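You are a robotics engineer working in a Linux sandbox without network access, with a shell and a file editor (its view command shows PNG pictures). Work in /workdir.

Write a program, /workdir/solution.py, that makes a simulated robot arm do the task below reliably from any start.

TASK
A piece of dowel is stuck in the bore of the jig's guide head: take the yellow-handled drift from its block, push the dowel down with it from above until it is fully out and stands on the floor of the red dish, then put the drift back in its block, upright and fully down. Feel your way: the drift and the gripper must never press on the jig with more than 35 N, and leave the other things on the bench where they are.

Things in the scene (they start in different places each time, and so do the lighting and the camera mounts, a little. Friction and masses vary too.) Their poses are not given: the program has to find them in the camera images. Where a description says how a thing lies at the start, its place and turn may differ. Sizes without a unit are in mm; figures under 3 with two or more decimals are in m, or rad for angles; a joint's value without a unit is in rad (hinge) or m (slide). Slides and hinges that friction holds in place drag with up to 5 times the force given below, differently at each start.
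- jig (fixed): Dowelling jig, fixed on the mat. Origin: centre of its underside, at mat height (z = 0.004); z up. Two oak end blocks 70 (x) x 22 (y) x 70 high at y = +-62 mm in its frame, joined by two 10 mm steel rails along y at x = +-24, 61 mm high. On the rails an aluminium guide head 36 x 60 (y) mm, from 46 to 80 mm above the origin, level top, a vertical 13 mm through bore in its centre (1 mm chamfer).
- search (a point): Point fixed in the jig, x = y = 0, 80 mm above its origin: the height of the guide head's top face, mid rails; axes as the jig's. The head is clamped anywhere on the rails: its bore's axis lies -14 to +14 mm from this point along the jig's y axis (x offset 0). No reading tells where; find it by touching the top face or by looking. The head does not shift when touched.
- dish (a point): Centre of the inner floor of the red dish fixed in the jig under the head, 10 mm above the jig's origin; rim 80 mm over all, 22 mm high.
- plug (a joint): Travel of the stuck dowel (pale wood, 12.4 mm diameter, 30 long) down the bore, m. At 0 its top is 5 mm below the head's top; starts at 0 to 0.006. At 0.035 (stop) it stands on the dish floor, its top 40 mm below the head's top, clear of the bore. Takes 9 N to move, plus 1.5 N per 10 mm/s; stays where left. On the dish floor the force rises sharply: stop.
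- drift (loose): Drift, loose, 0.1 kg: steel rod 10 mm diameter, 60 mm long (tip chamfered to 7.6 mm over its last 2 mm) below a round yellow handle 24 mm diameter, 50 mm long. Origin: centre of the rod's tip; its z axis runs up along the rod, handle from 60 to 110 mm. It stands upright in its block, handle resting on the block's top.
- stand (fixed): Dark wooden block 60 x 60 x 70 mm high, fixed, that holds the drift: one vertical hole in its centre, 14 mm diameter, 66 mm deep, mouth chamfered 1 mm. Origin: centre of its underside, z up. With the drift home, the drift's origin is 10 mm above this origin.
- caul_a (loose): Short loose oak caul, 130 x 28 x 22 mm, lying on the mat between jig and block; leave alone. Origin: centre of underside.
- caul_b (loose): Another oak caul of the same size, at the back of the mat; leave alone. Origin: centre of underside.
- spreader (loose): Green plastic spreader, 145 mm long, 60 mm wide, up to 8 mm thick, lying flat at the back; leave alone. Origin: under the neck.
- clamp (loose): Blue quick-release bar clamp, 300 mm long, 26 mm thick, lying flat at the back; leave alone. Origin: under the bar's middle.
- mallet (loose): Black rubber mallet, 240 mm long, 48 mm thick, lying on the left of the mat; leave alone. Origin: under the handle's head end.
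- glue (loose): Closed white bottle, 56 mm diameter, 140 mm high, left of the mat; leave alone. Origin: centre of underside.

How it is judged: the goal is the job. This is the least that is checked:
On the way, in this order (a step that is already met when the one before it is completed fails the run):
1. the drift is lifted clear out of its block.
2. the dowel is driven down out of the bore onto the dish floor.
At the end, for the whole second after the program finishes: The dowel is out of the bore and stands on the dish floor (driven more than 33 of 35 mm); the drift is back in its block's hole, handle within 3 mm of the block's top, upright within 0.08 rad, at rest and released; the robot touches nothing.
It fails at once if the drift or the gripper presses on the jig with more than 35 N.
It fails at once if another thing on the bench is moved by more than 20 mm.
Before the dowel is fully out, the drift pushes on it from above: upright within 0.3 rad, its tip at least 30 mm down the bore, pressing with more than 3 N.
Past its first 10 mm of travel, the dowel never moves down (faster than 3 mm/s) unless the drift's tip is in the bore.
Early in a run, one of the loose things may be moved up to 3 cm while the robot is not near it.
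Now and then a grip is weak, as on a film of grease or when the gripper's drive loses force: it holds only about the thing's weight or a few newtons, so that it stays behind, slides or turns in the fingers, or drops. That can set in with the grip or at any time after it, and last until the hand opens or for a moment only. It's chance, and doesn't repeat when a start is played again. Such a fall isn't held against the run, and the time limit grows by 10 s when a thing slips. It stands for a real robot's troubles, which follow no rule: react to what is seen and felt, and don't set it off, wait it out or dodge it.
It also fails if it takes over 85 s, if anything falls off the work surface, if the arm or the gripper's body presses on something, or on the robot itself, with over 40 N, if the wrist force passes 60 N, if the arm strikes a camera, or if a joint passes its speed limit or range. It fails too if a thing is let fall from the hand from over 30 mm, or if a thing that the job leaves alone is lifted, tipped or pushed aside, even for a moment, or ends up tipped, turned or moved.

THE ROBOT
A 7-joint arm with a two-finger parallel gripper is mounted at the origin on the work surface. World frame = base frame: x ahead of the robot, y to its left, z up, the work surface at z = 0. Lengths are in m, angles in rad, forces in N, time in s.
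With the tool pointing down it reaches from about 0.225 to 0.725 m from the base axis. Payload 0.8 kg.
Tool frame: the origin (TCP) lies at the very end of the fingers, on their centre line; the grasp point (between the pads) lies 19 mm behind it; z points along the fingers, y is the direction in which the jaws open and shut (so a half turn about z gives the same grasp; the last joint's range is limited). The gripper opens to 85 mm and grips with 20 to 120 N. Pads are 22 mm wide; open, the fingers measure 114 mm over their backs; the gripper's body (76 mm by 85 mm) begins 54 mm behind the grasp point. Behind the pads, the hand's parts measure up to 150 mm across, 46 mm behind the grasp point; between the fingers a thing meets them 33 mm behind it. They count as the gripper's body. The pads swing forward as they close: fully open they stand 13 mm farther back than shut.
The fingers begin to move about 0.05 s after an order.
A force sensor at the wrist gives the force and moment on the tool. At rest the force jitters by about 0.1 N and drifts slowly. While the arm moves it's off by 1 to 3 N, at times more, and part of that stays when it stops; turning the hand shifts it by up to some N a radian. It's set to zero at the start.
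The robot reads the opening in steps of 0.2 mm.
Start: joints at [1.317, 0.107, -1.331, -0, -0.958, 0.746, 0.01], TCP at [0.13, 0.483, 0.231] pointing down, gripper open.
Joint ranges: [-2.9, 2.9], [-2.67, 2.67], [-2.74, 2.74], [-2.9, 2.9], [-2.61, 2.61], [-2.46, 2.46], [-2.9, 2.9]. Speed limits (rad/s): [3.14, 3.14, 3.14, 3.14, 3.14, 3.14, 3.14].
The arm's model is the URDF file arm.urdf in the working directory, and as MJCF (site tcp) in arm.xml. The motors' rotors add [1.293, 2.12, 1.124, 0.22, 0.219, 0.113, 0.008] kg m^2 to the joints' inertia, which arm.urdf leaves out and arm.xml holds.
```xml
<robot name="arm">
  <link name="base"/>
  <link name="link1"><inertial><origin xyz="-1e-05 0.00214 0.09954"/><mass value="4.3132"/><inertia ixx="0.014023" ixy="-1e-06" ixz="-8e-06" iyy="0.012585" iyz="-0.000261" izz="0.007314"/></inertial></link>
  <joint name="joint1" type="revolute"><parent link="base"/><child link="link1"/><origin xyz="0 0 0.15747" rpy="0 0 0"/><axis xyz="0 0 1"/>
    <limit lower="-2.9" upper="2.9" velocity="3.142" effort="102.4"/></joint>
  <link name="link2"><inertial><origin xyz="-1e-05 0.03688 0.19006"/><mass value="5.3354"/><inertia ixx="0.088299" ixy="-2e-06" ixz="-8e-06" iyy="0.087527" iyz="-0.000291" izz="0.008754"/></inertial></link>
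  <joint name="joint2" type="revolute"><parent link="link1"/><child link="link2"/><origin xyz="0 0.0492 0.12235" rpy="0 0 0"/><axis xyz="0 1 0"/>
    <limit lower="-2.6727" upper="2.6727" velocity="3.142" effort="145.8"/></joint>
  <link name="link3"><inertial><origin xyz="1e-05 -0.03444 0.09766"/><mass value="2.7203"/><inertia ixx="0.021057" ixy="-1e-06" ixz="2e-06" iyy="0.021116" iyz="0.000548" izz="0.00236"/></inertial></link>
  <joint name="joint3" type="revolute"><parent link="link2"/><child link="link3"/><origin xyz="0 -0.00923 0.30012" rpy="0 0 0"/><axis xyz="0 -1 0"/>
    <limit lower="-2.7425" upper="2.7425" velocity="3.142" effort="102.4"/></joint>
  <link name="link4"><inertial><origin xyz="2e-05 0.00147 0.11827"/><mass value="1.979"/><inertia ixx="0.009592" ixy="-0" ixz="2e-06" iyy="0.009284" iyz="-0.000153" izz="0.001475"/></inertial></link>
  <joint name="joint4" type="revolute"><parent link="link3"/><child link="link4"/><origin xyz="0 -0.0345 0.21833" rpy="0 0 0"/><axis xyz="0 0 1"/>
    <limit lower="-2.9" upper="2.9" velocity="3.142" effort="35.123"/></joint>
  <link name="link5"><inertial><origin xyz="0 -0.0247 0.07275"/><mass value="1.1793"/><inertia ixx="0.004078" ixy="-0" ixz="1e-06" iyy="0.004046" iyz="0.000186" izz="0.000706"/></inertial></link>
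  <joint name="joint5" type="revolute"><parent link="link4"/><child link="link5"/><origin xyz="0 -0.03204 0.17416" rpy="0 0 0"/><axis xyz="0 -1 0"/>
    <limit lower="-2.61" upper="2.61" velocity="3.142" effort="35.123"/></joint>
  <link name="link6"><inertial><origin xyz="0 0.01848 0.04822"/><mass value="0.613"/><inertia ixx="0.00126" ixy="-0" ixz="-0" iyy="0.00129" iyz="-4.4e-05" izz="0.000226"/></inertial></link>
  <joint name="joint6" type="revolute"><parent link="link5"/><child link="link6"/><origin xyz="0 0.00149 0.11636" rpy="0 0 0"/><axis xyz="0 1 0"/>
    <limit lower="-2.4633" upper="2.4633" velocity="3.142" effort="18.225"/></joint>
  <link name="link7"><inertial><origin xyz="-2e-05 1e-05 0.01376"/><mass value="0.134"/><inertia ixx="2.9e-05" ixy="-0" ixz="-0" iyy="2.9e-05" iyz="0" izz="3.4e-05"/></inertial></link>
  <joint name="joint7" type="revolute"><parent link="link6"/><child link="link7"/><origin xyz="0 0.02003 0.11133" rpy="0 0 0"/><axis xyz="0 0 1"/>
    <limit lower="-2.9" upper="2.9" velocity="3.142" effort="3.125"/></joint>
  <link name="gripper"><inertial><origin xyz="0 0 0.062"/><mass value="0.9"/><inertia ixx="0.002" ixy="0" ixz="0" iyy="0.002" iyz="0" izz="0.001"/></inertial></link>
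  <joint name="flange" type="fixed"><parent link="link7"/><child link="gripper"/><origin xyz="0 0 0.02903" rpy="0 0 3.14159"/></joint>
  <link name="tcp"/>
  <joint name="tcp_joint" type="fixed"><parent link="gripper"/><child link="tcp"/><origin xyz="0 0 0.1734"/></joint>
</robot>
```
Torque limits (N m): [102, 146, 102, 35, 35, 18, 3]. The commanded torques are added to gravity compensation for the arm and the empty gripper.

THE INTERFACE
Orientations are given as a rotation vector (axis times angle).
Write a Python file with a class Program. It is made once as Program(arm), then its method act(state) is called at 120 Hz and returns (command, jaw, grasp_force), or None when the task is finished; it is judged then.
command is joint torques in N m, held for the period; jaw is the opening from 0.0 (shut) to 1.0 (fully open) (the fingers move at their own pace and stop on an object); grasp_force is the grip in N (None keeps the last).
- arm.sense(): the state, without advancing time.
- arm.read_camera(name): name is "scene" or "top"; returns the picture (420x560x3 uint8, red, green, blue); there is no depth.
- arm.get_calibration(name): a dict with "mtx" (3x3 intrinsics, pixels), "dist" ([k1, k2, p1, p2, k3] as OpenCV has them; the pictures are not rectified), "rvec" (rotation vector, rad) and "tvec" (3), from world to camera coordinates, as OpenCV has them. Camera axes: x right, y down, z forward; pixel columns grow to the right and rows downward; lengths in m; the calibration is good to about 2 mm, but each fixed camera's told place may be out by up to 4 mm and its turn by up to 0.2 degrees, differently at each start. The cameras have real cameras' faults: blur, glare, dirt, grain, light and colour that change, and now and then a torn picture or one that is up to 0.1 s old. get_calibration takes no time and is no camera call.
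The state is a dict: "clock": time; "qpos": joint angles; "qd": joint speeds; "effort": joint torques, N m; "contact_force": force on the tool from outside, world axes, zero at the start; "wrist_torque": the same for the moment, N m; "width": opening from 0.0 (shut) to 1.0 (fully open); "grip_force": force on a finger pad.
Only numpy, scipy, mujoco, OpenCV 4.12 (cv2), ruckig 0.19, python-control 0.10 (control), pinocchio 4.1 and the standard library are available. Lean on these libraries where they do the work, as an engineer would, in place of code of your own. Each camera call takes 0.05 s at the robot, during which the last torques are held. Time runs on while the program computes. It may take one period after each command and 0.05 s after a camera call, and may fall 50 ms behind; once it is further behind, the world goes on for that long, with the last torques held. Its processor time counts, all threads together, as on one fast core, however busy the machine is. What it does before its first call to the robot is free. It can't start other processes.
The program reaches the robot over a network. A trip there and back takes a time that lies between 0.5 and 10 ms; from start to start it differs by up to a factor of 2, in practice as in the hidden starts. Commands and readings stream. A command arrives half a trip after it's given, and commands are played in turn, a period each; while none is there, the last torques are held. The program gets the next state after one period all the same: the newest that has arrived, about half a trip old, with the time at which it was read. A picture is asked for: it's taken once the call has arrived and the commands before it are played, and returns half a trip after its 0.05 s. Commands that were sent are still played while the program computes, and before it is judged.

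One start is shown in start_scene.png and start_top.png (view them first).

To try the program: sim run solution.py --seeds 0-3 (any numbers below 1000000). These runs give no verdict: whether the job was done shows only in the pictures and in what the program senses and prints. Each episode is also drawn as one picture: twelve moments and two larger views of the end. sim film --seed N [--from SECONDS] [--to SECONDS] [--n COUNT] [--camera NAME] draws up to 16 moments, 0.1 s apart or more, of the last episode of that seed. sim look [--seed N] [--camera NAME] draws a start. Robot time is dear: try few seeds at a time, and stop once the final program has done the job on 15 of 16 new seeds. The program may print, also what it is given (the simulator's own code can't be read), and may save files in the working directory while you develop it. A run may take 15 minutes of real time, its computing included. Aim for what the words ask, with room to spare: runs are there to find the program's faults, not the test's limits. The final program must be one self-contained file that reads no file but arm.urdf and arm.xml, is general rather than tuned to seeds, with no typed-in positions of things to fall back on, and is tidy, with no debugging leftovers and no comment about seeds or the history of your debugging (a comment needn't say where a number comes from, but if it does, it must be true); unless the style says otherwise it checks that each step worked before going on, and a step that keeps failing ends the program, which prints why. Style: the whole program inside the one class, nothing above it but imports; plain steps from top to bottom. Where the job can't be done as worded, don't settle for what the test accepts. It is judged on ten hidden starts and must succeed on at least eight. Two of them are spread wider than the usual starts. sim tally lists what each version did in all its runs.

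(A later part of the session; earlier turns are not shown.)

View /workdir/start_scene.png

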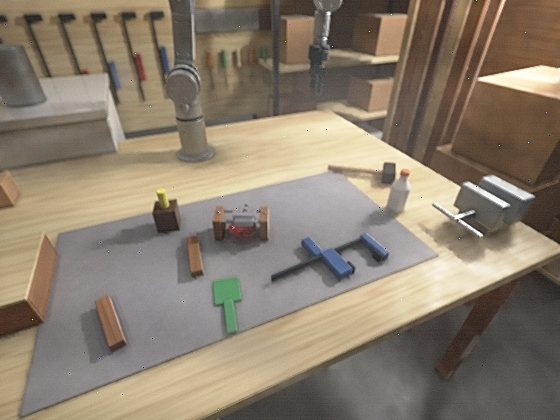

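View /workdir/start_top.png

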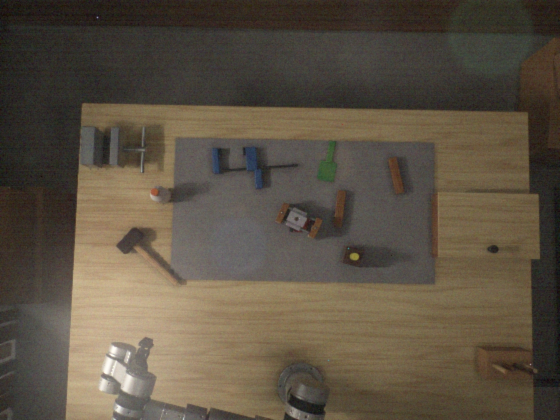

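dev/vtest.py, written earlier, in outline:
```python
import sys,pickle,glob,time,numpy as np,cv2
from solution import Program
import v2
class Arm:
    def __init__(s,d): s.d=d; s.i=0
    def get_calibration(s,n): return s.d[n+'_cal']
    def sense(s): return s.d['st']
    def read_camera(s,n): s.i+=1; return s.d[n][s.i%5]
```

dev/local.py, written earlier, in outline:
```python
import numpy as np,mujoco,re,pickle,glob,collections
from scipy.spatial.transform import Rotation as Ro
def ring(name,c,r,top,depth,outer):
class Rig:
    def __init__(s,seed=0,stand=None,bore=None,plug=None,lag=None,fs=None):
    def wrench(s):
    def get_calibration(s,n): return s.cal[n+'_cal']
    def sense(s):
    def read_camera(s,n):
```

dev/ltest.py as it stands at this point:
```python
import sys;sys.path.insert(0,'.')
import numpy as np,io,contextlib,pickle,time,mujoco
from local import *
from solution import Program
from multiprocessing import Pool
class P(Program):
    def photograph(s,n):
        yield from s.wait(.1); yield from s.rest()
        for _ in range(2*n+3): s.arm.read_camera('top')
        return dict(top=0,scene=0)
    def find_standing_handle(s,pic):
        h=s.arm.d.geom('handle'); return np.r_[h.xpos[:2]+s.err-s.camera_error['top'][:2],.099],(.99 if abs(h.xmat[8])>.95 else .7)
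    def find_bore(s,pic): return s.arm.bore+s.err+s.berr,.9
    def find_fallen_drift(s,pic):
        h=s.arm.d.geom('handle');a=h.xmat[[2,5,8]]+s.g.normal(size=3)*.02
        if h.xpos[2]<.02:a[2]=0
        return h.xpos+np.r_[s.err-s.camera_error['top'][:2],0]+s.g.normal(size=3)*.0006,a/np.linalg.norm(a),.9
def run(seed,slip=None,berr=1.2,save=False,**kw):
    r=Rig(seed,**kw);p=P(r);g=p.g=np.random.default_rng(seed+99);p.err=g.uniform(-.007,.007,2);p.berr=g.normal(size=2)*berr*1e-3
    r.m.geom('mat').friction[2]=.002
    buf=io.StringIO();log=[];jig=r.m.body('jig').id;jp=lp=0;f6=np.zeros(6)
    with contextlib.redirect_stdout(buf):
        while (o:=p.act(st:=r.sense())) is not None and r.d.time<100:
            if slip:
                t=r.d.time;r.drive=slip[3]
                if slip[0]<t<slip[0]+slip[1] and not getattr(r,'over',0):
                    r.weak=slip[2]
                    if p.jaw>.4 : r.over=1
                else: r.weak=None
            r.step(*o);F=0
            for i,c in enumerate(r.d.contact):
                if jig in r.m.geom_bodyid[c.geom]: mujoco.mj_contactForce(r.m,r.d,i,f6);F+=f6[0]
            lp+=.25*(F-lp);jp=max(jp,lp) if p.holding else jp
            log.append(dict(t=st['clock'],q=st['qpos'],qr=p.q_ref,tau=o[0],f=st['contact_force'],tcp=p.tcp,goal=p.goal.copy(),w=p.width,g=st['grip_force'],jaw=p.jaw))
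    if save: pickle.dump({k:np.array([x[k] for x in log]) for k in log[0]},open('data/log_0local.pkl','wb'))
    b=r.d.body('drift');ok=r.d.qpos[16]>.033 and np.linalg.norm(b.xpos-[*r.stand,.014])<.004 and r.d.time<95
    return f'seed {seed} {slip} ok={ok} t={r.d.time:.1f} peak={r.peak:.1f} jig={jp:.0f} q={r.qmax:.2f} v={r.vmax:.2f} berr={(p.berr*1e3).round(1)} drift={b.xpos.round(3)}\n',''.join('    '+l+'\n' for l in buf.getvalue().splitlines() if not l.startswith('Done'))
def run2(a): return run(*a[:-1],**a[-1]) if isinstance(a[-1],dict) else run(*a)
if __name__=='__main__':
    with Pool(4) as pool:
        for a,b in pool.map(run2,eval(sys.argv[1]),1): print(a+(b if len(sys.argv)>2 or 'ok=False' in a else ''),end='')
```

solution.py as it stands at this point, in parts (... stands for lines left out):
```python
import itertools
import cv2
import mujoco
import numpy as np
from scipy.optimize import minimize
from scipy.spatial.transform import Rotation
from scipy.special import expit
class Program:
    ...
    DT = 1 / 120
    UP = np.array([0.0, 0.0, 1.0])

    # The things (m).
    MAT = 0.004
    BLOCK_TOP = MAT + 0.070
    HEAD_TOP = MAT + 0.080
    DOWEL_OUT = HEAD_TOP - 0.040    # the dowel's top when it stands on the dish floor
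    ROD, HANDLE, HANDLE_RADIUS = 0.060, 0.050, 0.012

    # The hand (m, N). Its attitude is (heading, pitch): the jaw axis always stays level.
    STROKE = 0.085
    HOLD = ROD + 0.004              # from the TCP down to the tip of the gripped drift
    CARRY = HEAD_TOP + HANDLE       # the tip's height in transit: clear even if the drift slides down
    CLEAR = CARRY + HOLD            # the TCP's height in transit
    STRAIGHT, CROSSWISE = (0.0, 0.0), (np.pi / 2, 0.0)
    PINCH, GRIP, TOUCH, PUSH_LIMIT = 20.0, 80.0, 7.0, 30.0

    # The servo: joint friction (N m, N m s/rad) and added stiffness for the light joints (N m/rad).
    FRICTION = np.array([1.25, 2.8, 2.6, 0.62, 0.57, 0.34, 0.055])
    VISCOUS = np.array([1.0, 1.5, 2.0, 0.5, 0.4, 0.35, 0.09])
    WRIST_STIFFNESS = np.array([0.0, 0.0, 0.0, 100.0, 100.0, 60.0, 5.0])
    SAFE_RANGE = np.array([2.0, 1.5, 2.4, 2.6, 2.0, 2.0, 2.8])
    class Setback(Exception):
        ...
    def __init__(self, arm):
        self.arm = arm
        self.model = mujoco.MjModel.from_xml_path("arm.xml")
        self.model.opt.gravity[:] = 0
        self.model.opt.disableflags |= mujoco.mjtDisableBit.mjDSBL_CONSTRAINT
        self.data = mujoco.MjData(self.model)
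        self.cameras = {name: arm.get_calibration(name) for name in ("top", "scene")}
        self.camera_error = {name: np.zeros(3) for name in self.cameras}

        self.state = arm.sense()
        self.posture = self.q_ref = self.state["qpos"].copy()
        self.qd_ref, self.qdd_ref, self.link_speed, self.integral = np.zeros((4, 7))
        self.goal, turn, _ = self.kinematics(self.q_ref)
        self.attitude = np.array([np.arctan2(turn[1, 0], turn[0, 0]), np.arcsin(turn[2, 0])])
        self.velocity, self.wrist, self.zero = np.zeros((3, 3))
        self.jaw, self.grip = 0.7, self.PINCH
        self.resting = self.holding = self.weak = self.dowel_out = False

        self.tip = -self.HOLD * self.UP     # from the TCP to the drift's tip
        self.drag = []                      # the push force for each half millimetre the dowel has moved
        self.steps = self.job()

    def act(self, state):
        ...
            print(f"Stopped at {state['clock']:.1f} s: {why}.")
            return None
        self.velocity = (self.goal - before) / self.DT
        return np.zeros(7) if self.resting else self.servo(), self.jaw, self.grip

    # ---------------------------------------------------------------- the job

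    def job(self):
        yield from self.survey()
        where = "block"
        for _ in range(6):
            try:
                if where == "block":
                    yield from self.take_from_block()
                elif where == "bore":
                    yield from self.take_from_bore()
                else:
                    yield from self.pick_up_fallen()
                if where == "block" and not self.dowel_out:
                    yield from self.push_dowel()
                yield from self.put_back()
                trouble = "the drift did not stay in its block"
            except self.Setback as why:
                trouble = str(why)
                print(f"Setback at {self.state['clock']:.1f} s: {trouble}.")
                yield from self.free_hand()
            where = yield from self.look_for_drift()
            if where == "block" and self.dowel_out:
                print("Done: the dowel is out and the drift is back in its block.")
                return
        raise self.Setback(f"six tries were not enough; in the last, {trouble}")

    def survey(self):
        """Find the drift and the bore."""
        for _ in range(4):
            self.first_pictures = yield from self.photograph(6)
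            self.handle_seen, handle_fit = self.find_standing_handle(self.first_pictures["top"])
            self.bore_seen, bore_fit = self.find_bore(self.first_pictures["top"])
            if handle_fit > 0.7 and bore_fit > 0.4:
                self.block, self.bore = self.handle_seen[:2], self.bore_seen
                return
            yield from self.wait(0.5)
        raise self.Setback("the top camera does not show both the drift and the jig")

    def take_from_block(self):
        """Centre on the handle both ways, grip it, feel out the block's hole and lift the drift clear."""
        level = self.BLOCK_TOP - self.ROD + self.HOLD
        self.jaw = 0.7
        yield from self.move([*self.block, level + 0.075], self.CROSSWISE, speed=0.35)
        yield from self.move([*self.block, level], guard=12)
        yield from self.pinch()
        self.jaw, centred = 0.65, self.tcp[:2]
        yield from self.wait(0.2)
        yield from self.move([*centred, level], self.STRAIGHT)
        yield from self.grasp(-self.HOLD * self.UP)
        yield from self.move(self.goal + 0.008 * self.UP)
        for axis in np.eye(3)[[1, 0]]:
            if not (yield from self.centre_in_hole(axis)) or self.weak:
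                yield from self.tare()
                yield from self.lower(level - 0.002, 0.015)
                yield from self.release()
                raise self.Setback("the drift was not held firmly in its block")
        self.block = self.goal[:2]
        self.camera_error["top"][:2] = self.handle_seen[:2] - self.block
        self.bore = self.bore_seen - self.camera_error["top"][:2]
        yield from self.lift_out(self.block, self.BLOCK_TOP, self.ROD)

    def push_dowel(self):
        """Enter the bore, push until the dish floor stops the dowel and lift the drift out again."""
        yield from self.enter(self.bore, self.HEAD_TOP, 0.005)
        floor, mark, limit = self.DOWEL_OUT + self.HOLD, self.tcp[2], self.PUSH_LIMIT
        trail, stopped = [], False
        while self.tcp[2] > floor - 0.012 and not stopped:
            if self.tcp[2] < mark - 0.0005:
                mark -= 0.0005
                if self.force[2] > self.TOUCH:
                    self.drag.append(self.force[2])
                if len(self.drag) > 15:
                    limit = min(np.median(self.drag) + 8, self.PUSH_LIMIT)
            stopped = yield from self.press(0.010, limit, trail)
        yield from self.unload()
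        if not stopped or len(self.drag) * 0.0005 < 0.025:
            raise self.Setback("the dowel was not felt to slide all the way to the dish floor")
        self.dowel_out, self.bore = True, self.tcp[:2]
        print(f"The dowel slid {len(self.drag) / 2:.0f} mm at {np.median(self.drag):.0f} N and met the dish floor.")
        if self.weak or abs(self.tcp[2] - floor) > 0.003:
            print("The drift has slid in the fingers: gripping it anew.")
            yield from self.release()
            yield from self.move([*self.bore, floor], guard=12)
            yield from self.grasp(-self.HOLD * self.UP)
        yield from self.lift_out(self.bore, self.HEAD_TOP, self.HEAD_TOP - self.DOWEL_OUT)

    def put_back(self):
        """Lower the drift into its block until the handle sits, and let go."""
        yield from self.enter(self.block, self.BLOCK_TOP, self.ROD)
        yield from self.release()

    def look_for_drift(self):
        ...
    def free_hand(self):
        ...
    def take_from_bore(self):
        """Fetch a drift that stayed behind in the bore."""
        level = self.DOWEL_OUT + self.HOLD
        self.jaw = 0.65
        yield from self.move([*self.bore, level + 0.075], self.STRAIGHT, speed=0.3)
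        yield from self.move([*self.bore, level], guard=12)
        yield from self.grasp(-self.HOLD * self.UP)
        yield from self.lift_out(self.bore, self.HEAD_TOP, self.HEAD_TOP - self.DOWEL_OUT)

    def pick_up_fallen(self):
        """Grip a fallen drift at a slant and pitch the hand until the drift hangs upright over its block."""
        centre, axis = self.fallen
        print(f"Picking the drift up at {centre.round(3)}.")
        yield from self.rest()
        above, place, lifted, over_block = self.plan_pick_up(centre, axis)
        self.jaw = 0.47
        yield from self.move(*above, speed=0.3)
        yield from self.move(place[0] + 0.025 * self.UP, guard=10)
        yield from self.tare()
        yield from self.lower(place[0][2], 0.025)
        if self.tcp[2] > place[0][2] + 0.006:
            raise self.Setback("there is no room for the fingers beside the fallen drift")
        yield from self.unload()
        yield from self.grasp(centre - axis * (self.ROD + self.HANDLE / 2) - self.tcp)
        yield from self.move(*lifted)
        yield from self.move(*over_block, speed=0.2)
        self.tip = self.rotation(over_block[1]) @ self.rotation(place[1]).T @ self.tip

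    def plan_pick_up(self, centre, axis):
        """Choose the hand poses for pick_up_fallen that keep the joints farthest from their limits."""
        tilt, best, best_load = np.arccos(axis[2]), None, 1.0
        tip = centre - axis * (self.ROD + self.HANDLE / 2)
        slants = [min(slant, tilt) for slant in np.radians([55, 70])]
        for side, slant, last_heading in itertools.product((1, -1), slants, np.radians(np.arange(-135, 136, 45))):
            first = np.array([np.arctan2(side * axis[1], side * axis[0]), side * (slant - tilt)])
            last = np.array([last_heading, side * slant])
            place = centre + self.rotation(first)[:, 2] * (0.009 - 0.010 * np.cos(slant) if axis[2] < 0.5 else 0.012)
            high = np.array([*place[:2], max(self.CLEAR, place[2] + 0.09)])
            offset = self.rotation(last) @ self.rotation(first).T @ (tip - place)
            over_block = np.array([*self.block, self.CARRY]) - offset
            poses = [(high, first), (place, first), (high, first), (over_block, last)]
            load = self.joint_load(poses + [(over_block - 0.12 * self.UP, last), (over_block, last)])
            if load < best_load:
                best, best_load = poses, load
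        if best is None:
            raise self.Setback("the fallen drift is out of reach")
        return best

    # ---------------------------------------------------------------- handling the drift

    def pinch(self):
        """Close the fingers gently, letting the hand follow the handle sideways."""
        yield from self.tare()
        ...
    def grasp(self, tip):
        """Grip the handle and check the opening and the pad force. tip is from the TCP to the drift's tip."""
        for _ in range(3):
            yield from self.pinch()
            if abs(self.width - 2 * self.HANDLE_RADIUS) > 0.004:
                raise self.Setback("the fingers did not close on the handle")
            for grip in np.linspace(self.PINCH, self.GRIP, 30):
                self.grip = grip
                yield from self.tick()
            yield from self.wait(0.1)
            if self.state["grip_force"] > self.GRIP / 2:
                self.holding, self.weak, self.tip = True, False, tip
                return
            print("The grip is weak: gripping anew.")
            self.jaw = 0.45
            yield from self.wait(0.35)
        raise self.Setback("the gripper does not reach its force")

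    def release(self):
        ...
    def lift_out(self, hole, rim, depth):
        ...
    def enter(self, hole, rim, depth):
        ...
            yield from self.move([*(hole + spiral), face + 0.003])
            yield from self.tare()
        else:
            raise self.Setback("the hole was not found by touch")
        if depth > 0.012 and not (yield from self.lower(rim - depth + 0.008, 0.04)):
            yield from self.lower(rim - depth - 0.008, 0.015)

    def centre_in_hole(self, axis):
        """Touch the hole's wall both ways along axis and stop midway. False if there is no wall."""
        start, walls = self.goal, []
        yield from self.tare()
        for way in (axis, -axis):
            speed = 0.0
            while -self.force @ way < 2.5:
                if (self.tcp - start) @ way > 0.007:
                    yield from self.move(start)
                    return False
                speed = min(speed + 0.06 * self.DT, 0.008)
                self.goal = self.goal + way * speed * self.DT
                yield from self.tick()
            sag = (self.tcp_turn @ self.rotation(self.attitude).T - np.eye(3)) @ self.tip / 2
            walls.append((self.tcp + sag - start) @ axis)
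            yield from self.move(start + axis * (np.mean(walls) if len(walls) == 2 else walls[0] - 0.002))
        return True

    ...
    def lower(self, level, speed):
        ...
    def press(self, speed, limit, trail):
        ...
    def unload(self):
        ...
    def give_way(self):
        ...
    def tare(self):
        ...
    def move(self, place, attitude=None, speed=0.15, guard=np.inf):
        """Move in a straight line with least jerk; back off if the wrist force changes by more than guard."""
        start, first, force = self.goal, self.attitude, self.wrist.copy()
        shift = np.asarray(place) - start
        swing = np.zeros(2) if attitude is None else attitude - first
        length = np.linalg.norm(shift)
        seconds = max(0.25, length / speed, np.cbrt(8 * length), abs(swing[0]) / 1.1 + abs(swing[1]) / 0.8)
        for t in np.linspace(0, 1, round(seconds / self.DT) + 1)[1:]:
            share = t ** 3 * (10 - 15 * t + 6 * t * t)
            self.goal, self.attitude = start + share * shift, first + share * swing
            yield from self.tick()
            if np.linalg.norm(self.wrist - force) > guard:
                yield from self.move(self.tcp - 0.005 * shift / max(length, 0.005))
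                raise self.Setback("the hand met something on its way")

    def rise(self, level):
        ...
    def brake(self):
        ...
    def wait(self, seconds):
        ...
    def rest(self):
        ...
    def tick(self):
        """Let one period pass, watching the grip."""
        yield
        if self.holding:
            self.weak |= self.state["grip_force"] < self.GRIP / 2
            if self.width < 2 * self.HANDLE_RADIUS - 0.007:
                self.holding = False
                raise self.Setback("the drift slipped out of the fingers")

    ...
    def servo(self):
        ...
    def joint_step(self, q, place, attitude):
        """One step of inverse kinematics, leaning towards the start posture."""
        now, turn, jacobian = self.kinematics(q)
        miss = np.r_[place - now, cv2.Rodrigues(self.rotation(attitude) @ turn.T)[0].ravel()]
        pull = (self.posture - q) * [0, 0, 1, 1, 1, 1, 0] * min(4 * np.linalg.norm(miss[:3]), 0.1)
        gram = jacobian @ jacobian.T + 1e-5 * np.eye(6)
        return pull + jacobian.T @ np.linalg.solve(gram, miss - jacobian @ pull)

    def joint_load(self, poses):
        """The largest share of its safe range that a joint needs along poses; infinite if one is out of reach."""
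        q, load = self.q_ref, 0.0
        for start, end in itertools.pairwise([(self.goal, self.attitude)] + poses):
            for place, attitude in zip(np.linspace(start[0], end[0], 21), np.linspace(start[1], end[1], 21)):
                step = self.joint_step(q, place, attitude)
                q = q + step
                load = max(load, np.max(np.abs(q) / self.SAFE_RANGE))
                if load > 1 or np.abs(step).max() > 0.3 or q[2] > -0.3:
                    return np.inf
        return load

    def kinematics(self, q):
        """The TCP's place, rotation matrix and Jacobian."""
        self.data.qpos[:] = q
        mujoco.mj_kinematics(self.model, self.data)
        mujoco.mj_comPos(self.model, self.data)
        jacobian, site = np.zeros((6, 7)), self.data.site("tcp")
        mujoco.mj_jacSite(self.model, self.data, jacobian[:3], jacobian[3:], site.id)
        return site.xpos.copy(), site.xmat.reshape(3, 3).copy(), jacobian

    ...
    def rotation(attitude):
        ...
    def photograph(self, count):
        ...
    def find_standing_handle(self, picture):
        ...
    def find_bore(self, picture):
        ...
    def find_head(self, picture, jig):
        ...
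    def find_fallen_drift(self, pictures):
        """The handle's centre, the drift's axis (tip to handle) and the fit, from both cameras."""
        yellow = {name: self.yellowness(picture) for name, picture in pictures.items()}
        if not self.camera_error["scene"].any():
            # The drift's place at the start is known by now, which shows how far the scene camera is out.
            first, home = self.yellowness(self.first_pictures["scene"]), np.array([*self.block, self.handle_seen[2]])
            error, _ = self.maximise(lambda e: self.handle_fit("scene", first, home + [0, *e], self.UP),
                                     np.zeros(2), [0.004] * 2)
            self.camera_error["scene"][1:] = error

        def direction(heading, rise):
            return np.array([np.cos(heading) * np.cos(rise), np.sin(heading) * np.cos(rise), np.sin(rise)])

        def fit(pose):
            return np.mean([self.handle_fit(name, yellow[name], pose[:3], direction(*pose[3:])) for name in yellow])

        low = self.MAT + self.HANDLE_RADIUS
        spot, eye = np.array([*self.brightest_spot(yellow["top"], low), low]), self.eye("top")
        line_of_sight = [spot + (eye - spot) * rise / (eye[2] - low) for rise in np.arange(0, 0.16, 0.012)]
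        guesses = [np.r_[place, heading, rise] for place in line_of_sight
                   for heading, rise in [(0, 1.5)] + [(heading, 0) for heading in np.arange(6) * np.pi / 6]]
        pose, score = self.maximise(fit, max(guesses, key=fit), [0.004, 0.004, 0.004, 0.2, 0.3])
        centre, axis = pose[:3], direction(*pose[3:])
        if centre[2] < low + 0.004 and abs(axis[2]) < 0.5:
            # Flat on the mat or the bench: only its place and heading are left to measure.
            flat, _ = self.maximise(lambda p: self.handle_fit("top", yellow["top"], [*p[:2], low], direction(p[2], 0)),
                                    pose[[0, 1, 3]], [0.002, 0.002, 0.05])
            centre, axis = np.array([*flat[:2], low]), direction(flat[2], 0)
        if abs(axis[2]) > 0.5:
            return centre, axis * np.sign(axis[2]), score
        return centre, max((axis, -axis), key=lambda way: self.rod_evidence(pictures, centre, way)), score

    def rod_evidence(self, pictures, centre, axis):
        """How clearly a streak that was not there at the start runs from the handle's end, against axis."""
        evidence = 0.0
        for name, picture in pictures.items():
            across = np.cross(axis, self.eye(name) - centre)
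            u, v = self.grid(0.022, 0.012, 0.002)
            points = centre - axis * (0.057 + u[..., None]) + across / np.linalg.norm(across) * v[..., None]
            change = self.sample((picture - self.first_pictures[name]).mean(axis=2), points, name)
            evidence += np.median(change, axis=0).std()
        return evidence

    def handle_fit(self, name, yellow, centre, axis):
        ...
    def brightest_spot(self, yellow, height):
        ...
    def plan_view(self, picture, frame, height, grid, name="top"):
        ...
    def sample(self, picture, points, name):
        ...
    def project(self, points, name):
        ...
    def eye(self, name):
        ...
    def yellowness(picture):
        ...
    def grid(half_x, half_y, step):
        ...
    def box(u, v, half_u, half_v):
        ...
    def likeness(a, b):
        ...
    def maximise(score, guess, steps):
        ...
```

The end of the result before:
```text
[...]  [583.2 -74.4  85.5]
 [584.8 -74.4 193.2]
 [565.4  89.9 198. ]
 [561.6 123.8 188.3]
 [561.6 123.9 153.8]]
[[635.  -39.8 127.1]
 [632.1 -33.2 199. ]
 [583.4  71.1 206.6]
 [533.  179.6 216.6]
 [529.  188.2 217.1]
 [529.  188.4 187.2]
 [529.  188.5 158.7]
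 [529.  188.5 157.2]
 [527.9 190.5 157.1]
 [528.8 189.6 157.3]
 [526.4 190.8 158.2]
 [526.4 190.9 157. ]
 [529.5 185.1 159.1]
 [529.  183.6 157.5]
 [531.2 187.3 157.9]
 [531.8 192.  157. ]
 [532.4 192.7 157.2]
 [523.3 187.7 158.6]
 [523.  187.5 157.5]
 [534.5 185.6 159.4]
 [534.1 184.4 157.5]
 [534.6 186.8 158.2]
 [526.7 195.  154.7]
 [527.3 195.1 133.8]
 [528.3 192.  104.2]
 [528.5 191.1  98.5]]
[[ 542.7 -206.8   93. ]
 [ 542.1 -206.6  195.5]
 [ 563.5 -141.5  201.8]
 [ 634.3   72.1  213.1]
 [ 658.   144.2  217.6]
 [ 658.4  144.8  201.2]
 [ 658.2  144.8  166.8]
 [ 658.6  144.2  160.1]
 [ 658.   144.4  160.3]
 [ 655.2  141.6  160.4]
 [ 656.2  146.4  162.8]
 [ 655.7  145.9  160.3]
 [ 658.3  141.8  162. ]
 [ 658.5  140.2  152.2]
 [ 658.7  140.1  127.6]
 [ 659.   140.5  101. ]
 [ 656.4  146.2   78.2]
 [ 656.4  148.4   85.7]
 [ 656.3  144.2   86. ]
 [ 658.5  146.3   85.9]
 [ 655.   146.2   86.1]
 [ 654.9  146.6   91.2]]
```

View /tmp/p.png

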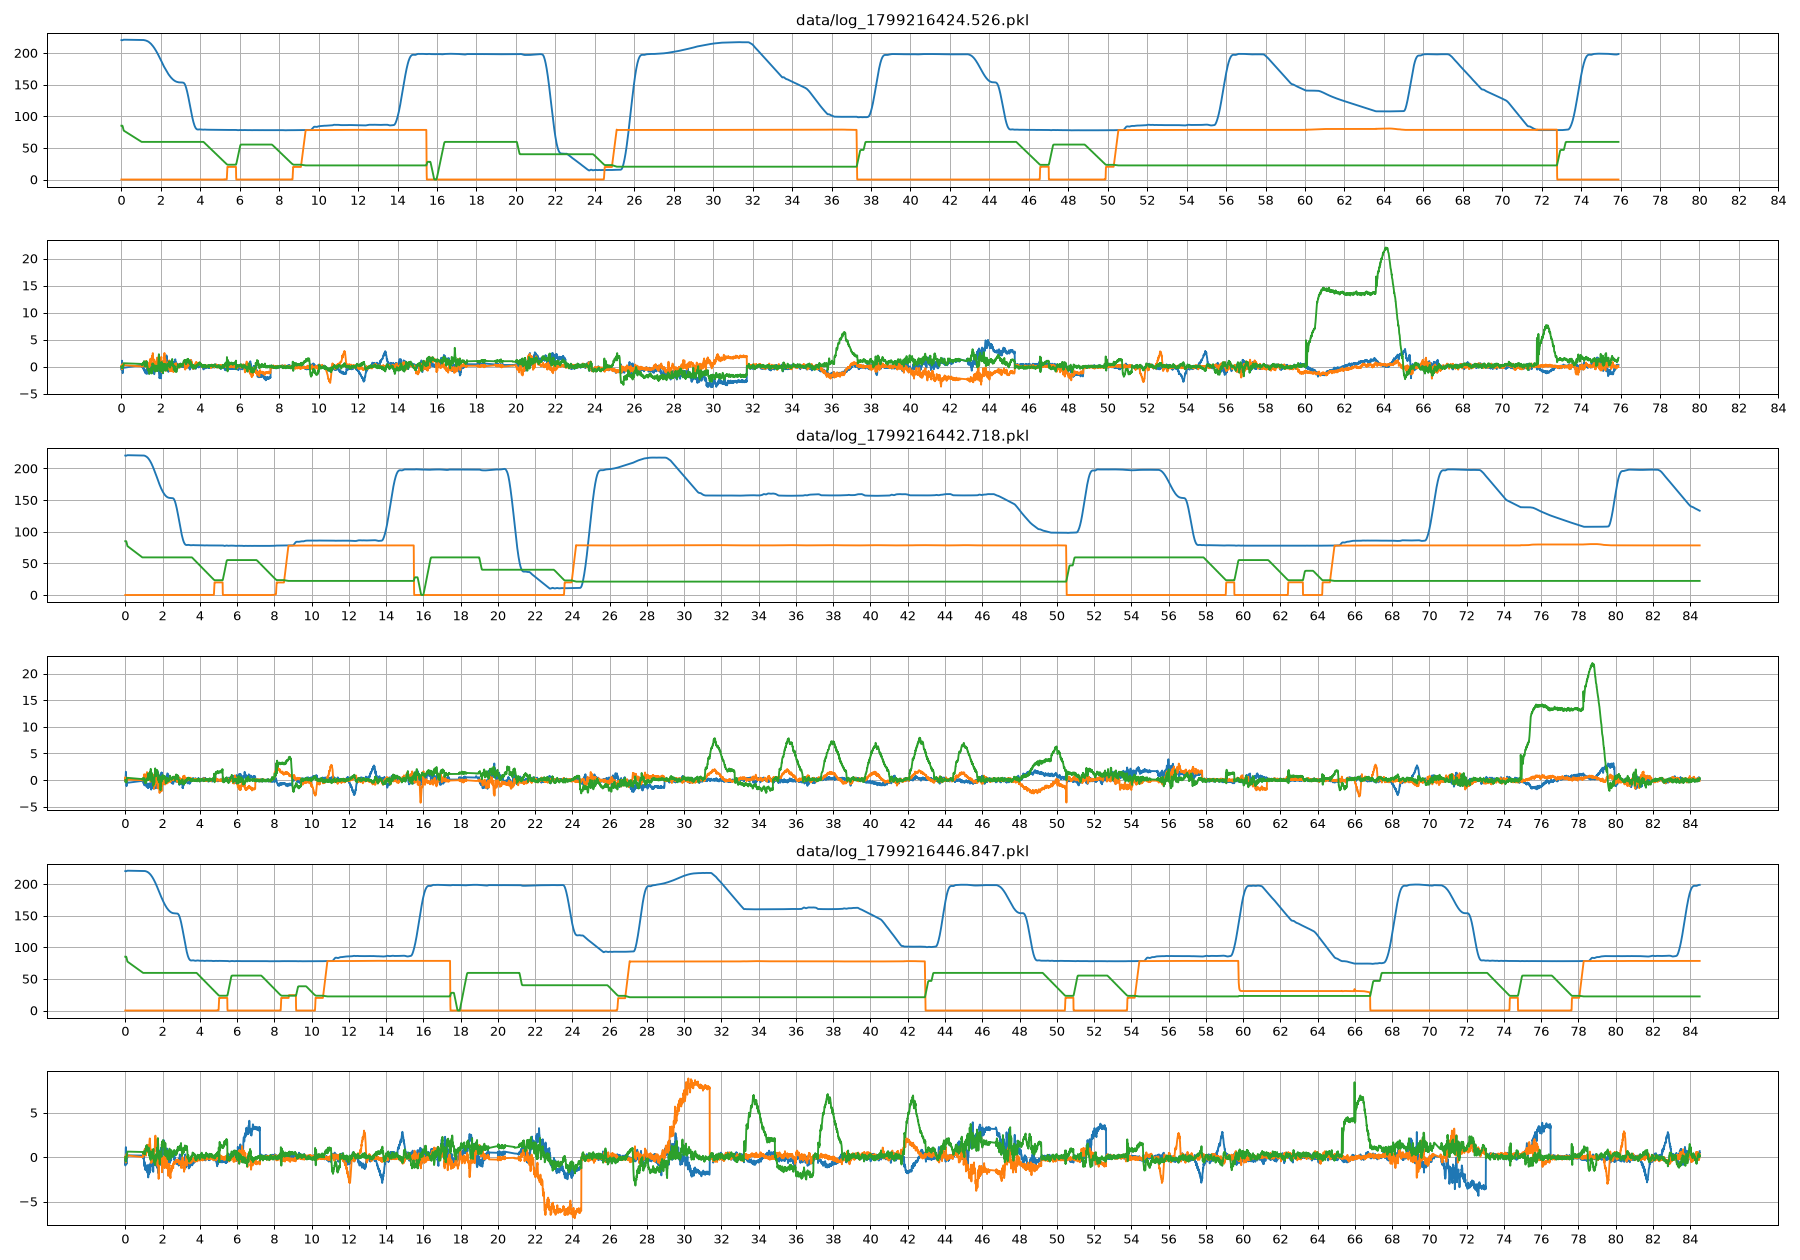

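```bash
cd /workdir; cat > dev/t2.py <<'E'
from vtest import *
fs=sorted(glob.glob('data/log_17992157*'))
for f in fs:
    L=pickle.load(open(f,'rb'));d=[g for g in G if np.allclose(g['top_cal']['tvec'],L['cal']['top']['tvec'])][0]
    p=Program(Arm(d));run(p.survey());top,sc,_,p.block,p.bore=L['photos'];p.camera_error['top'][:2]=p.handle_seen[:2]-p.block
    sc=sc/np.median(p.plan_view(sc,(.53,0,0),.004,p.grid(.18,.35,.01),'scene'),axis=(0,1));pics=dict(top=top,scene=sc)
    c,a,fit=p.find_fallen_drift(pics);y={n:p.yellowness(v) for n,v in pics.items()}
    D=lambda h,r:np.array([np.cos(h)*np.cos(r),np.sin(h)*np.cos(r),np.sin(r)])
    F=lambda v:np.mean([p.handle_fit(n,y[n],v[:3],D(*v[3:])) for n in y])
    v,s=p.maximise(F,np.r_[c,np.arctan2(a[1],a[0]),0],[.002]*3+[.05,.1]);v,s=p.maximise(F,v,[.001]*3+[.02,.05]);print(v.round(4),s)
E
python dev/t2.py; sim film --seed 4 --from 17 --to 18 --n 2 --camera scene
```

```text
[ 0.7304 -0.0262  0.0168 -0.0527  0.1886] 0.9643859614126973
[ 0.5482 -0.2098  0.0948 -1.7542  0.0286] 0.9766749490661587
[ 0.3225  0.3136  0.0294 -2.1397  0.1838] 0.8246234853838921
[ 0.6366 -0.0396  0.0156 -0.4527  0.1949] 0.966716775513846
picture: /workdir/pics/part_2_4.png
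```

```bash
cd /workdir; python - <<'E'
s=open('solution.py').read()
def rep(a,b):
    global s
    assert s.count(a)==1,(s.count(a),a); s=s.replace(a,b)
def method(name,nxt,body):
    global s
    a=s.index(f'    def {name}(');b=s.index(nxt,a+10); s=s[:a]+body.lstrip('\n')+'\n'+s[b:]
method('job','    def survey','''
    def job(self):
        yield from self.survey()
        where = "block"
        for _ in range(5):
            try:
                if where != "block":
                    yield from self.take_from_bore() if where == "bore" else self.pick_up_fallen()
                    yield from self.put_back()
                if not self.dowel_out:
                    yield from self.take_from_block()
                    yield from self.push_dowel()
                    yield from self.put_back()
                trouble = "the drift did not stay in its block"
            except self.Setback as why:
                trouble = str(why)
                print(f"Setback at {self.state['clock']:.1f} s: {trouble}.")
                yield from self.free_hand()
            where = yield from self.look_for_drift()
            if where == "block" and self.dowel_out:
                print("Done: the dowel is out and the drift is back in its block.")
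                return
        raise self.Setback(f"five tries were not enough; in the last, {trouble}")
''')
method('take_from_block','    def push_dowel','''
    def take_from_block(self):
        """Centre on the handle, grip it, feel out the block's hole and lift the drift clear."""
        self.jaw = 0.7
        yield from self.move([*self.block, self.IN_BLOCK + 0.075], self.STRAIGHT if self.felt else self.CROSSWISE, 0.35)
        yield from self.move([*self.block, self.IN_BLOCK], guard=12)
        if not self.felt:
            yield from self.pinch()
            self.jaw, centred = 0.65, self.tcp[:2]
            yield from self.wait(0.2)
            yield from self.move([*centred, self.IN_BLOCK], self.STRAIGHT)
        yield from self.grasp(-self.HOLD * self.UP)
        yield from self.feel_block_hole()
        yield from self.lift_out(self.block, self.BLOCK_TOP, self.ROD)

    def feel_block_hole(self):
        """Find the hole's centre with the rod, and correct the top camera and the bore's place by it."""
        for _ in range(3):
            yield from self.move(self.goal + 0.006 * self.UP)
            found = self.felt or (yield from self.centre_in_hole(np.array([0.0, 1.0, 0.0])))
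            if found and not self.weak and (yield from self.centre_in_hole(np.array([1.0, 0.0, 0.0]))) and not self.weak:
                self.block, self.felt = self.goal[:2], True
                self.camera_error["top"][:2] = self.handle_seen[:2] - self.block
                self.bore = self.bore_seen - self.camera_error["top"][:2]
                return
            yield from self.tare()
            yield from self.lower(self.IN_BLOCK - 0.002, 0.015)
            yield from self.regrip(self.IN_BLOCK)
        raise self.Setback("the block's hole was not felt through the drift")
''')
rep('''            print("The drift has slid in the fingers: gripping it anew.")
            yield from self.release()
            yield from self.move([*self.bore, floor], guard=12)
            yield from self.grasp(-self.HOLD * self.UP)
''','''            yield from self.regrip(self.IN_BORE)
''')
rep("floor, mark, limit = self.DOWEL_OUT + self.HOLD, self.tcp[2], self.PUSH_LIMIT\n        trail, stopped = [], False","mark, limit, trail, stopped = self.tcp[2], self.PUSH_LIMIT, [], False")
rep("self.tcp[2] > floor - 0.012","self.tcp[2] > self.IN_BORE - 0.012");rep("abs(self.tcp[2] - floor)","abs(self.tcp[2] - self.IN_BORE)")
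rep('''        yield from self.enter(self.block, self.BLOCK_TOP, self.ROD)
        yield from self.release()
''','''        yield from self.enter(self.block, self.BLOCK_TOP, self.ROD)
        yield from self.release()
        yield from self.rise(self.CLEAR)
''')
rep('''        level = self.DOWEL_OUT + self.HOLD
        self.jaw = 0.65
        yield from self.move([*self.bore, level + 0.075], self.STRAIGHT, speed=0.3)
        yield from self.move([*self.bore, level], guard=12)
''','''        self.jaw = 0.65
        yield from self.move([*self.bore, self.IN_BORE + 0.075], self.STRAIGHT, 0.3)
        yield from self.move([*self.bore, self.IN_BORE], guard=12)
''')
rep("    STRAIGHT, CROSSWISE","    IN_BLOCK = BLOCK_TOP - ROD + HOLD   # the TCP's height with the drift standing in its block\n    IN_BORE = DOWEL_OUT + HOLD          # and with it standing on the driven-out dowel\n    STRAIGHT, CROSSWISE")
rep("self.resting = self.holding = self.weak = self.dowel_out = False","self.resting = self.holding = self.weak = self.felt = self.dowel_out = False")
method('lift_out','    def centre_in_hole','''
    def regrip(self, level):
        """Let go of the drift where it stands in a hole and grip it anew at level."""
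        print("The drift is not held firmly: gripping it anew.")
        place = [*self.tcp[:2], level]
        yield from self.release()
        yield from self.move(place, guard=12)
        yield from self.grasp(-self.HOLD * self.UP)

    def lift_out(self, hole, rim, depth):
        """Lift the drift clear of a hole; stand it back in there and regrip if the grip weakens on the way."""
        for _ in range(3):
            yield from self.rise(self.CLEAR)
            if not self.weak:
                return
            yield from self.enter(hole, rim, depth)
            yield from self.regrip(rim - depth + self.HOLD)
        raise self.Setback("the grip keeps weakening")

    def enter(self, hole, rim, depth):
        """Carry the drift to a hole and lower its tip, by about depth, until it rests on something inside."""
        hole, rim = hole - self.tip[:2], rim - self.tip[2]
        yield from self.rise(self.CARRY - self.tip[2])
        yield from self.move([*hole, self.goal[2]], speed=0.2, guard=20)
        yield from self.tare()
        yield from self.lower(rim + 0.006, 0.035)
        face = -np.inf
        for attempt in range(4):
            yield from self.lower(rim - 0.012, 0.015)
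            level = self.tcp[2]
            if level < max(rim - (0.010 if self.weak else 0.004), face - 0.004):
                break
            # Stopped high: the tip is on the top face, or in the hole with the drift slid in the fingers.
            if attempt > 0 or self.weak or level > rim + 0.003:
                yield from self.unload()
                yield from self.move([*self.goal[:2], level + 0.001])
                if (yield from self.centre_in_hole(self.rotation(self.attitude)[:, 1])):
                    break
            face = max(face, level)
            yield from self.search(face)
        else:
            raise self.Setback("the drift's tip does not go into the hole")
        if depth > 0.012 and not (yield from self.lower(rim - depth + 0.008, 0.04)):
            yield from self.lower(rim - depth - 0.008, 0.015)

    def search(self, face):
        """Slide the tip lightly over the face on a widening spiral until it dips or catches."""
        print("The tip is not in the hole: feeling for it.")
        centre, angle, pitch = self.goal[:2], 0.0, 0.004 / (2 * np.pi)
        while pitch * angle < 0.014:
            angle += 0.011 * self.DT / (pitch * np.hypot(angle, 3))
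            spot = centre + pitch * angle * np.array([np.cos(angle), np.sin(angle)])
            self.goal = np.array([*spot, self.goal[2] - 0.002 * (3.5 - self.force[2]) * self.DT])
            yield from self.tick()
            if self.tcp[2] < face - 0.0012 or np.linalg.norm(self.force[:2]) > 6:
                return
        raise self.Setback("the hole was not found by touch")
''')
s=s.replace('self.state["grip_force"] > self.GRIP / 2','self.state["grip_force"] > self.FIRM').replace('self.state["grip_force"] < self.GRIP / 2','self.state["grip_force"] < self.FIRM')
rep("PINCH, GRIP, TOUCH, PUSH_LIMIT = 20.0, 80.0, 7.0, 30.0","PINCH, GRIP, FIRM = 20.0, 80.0, 60.0\n    TOUCH, PUSH_LIMIT = 7.0, 30.0")
rep("abs(swing[0]) / 1.1 + abs(swing[1]) / 0.8","np.linalg.norm(swing / [1.1, 0.7])")
a=s.index("        if centre[2] < low + 0.004 and");b=s.index("    def rod_evidence")
s=s[:a]+'''        if abs(axis[2]) > 0.5:
            return centre, axis * np.sign(axis[2]), score
        axis = max((axis, -axis), key=lambda way: self.rod_evidence(pictures, centre, way))
        if centre[2] < low + 0.003:
            # On the mat it rests on its tip and the handle's edge: only its place and heading are left to measure.
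            pose, _ = self.maximise(lambda p: self.handle_fit("top", yellow["top"], [*p[:2], low], direction(p[2], slope)),
                                    np.r_[centre[:2], np.arctan2(axis[1], axis[0])], [0.002, 0.002, 0.05])
            centre, axis = np.array([*pose[:2], low]), direction(pose[2], slope)
        return centre, axis, score

'''+s[b:]
rep("        low = self.MAT + self.HANDLE_RADIUS\n","        slope = (self.HANDLE_RADIUS - self.ROD_RADIUS) / self.ROD\n        low = self.MAT + self.HANDLE_RADIUS + slope * self.HANDLE / 2\n")
rep("ROD, HANDLE, HANDLE_RADIUS = 0.060, 0.050, 0.012","ROD, ROD_RADIUS, HANDLE, HANDLE_RADIUS = 0.060, 0.005, 0.050, 0.012")
method('plan_pick_up','    # ------','''
    def plan_pick_up(self, centre, axis):
        """The hand poses for pick_up_fallen: the first within reach, trying small slants and turns first."""
        tilt, tip = np.arccos(axis[2]), centre - axis * (self.ROD + self.HANDLE / 2)
        plans = []
        for slant, side, last_heading in itertools.product(np.radians([55, 65, 75, 85]), (1, -1), np.arange(-5, 6) / 2):
            slant = min(slant, tilt)
            first = np.array([np.arctan2(side * axis[1], side * axis[0]), side * (slant - tilt)])
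            last = np.array([last_heading, side * slant])
            place = centre + self.rotation(first)[:, 2] * (0.011 - 0.010 * np.cos(slant))
            high = np.array([*place[:2], max(self.CLEAR - 0.03, place[2] + 0.09)])
            over_block = [*self.block, self.CARRY] - self.rotation(last) @ self.rotation(first).T @ (tip - place)
            effort = 10 * max(slant, 1.1) + abs(first[0]) + abs(last[0] - first[0]) + abs(last[0])
            plans.append((effort, [(high, first), (place, first), (high, first), (over_block, last)]))
        for _, poses in sorted(plans, key=lambda plan: plan[0]):
            over_block, last = poses[-1]
            if self.can_follow(poses + [(over_block - 0.12 * self.UP, last)]):
                return poses
        raise self.Setback("the fallen drift is out of reach")
''')
method('joint_load','    def kinematics','''
    def can_follow(self, poses):
        """Whether the arm can move through poses with its joints well in range and its elbow bent."""
        q = self.q_ref
        for start, end in itertools.pairwise([(self.goal, self.attitude)] + poses):
            for place, attitude in zip(np.linspace(start[0], end[0], 25), np.linspace(start[1], end[1], 25)):
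                step = self.joint_step(q, place, attitude)
                q = q + step
                if np.any(np.abs(q) > self.SAFE_RANGE) or np.abs(step).max() > 0.25 or q[2] > -0.2:
                    return False
        return True
''')
open('solution.py','w').write(s)
E
cat > dev/reach.py <<'E'
import sys,time;sys.path.insert(0,'.')
from local import *
from solution import Program
p=Program(Rig(0));g=np.random.default_rng(0);q0=p.q_ref.copy();g0=p.goal.copy();a0=p.attitude.copy()
for r in (.35,.45,.55,.62,.68,.72,.76):
    out=[];T=0
    for k in range(24):
        q=q0;az=g.uniform(-.4,.4);p.goal=np.array([.3*np.cos(az),.3*np.sin(az),p.CLEAR]);p.attitude=np.zeros(2)
        for s in np.linspace(0,1,60): q=q+p.joint_step(q,g0+(p.goal-g0)*s,a0*(1-s))
        p.q_ref=q;p.block=np.array([g.uniform(.46,.69),g.uniform(-.3,.3)]);h=k*np.pi/12
        t=time.time()
        try: P=p.plan_pick_up(np.array([r*np.cos(az),r*np.sin(az),.019]),np.array([np.cos(h)*.993,np.sin(h)*.993,.117]));out.append('%3d'%np.degrees(P[3][1][1]))
        except p.Setback: out.append('  -')
        T=max(T,time.time()-t)
    print(r,*out,round(T,2))
E
export OMP_NUM_THREADS=1 OPENBLAS_NUM_THREADS=1; python dev/reach.py; sed -i 's/if h.xpos\[2\]<.02:a\[2\]=0/if h.xpos[2]<.02:a[2]=h.xmat[8]/' dev/ltest.py;  python dev/ltest.py "[(i,None,5.) for i in range(16)]" v | grep -v slid
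```

```text
0.35  55  55  55  55  55  55  55 -55 -55 -55 -65 -75 -75 -75 -75 -75 -55 -55  55  55  55  55  55  55 0.17
0.45  55  55  55  55  55  55  55 -55 -55 -55 -55 -55 -55 -55 -55 -55 -55 -55  55  55  55  55  55  55 0.16
0.55  55  55  55  55  55  55  55 -55 -55 -55 -55 -55 -55 -55 -55 -55 -55 -55  55  55  55  55  55  55 0.13
0.62  55  55  55  55  55  55  55 -55 -55 -55 -55 -55 -55 -55 -55 -55 -55 -55  55  55  55  55  55  55 0.15
0.68  75  65  65  75  65  55  55 -55 -55 -55 -55 -55 -55 -55 -55 -55 -55 -55  55  65  65  75  75  65 0.16
0.72  83  75  75  75  65  65  55  55 -55 -55 -55 -55 -55 -55 -55 -55 -55 -55  55  55  75  75  75  83 0.18
0.76   -   -  83  83  83  83  83 -55 -55 -55 -55 -55 -55 -55 -55 -55 -55 -55  55  83  83  83  83  83 0.3
seed 0 None ok=True t=34.6 peak=20.5 jig=7 q=0.70 v=2.08 berr=[0.3 3.4] drift=[0.513 0.06  0.014]
seed 1 None ok=True t=39.0 peak=25.2 jig=8 q=0.69 v=2.07 berr=[3.9 2.7] drift=[ 0.669 -0.086  0.014]
    The tip is not in the hole: feeling for it.
seed 2 None ok=True t=46.1 peak=25.1 jig=7 q=0.70 v=2.07 berr=[3.  3.7] drift=[0.521 0.254 0.014]
    The tip is not in the hole: feeling for it.
    The drift is not held firmly: gripping it anew.
seed 3 None ok=True t=38.3 peak=23.2 jig=7 q=0.70 v=2.07 berr=[ 4.8 -5.4] drift=[0.505 0.25  0.014]
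    The tip is not in the hole: feeling for it.
seed 4 None ok=True t=39.2 peak=25.1 jig=7 q=0.69 v=2.07 berr=[ 3.2 -6. ] drift=[0.568 0.293 0.014]
    The tip is not in the hole: feeling for it.
seed 5 None ok=True t=35.1 peak=27.2 jig=9 q=0.69 v=2.07 berr=[-3.1 -0. ] drift=[0.637 0.179 0.014]
seed 6 None ok=True t=44.0 peak=27.7 jig=8 q=0.70 v=2.07 berr=[ 9.9 -0.3] drift=[ 0.53  -0.142  0.014]
    The tip is not in the hole: feeling for it.
seed 7 None ok=True t=36.8 peak=22.4 jig=5 q=0.69 v=2.07 berr=[ 2.5 -0.8] drift=[0.657 0.244 0.014]
seed 8 None ok=True t=40.1 peak=19.9 jig=7 q=0.69 v=2.07 berr=[-0.2  8.9] drift=[0.678 0.13  0.014]
    The tip is not in the hole: feeling for it.
seed 9 None ok=True t=44.3 peak=26.0 jig=8 q=0.70 v=2.08 berr=[10.1 -5.9] drift=[ 0.517 -0.201  0.014]
    The tip is not in the hole: feeling for it.
seed 10 None ok=True t=38.2 peak=25.1 jig=8 q=0.70 v=2.07 berr=[ 0.  -6.3] drift=[0.498 0.258 0.014]
    The tip is not in the hole: feeling for it.
seed 11 None ok=True t=39.3 peak=20.6 jig=8 q=0.70 v=2.07 berr=[ 6.2 -0.2] drift=[ 0.566 -0.2    0.014]
    The tip is not in the hole: feeling for it.
seed 12 None ok=True t=38.2 peak=22.2 jig=7 q=0.69 v=2.07 berr=[ 0.6 -3.3] drift=[0.668 0.097 0.014]
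    The tip is not in the hole: feeling for it.
seed 13 None ok=True t=35.9 peak=21.9 jig=8 q=0.69 v=2.07 berr=[-2.9  1.1] drift=[0.648 0.253 0.014]
seed 14 None ok=True t=44.3 peak=28.4 jig=9 q=0.70 v=2.10 berr=[ -0.3 -11.2] drift=[ 0.534 -0.226  0.014]
    The tip is not in the hole: feeling for it.
seed 15 None ok=True t=37.5 peak=29.2 jig=15 q=0.69 v=2.07 berr=[-4.5  4.4] drift=[0.638 0.136 0.014]
    The tip is not in the hole: feeling for it.
```

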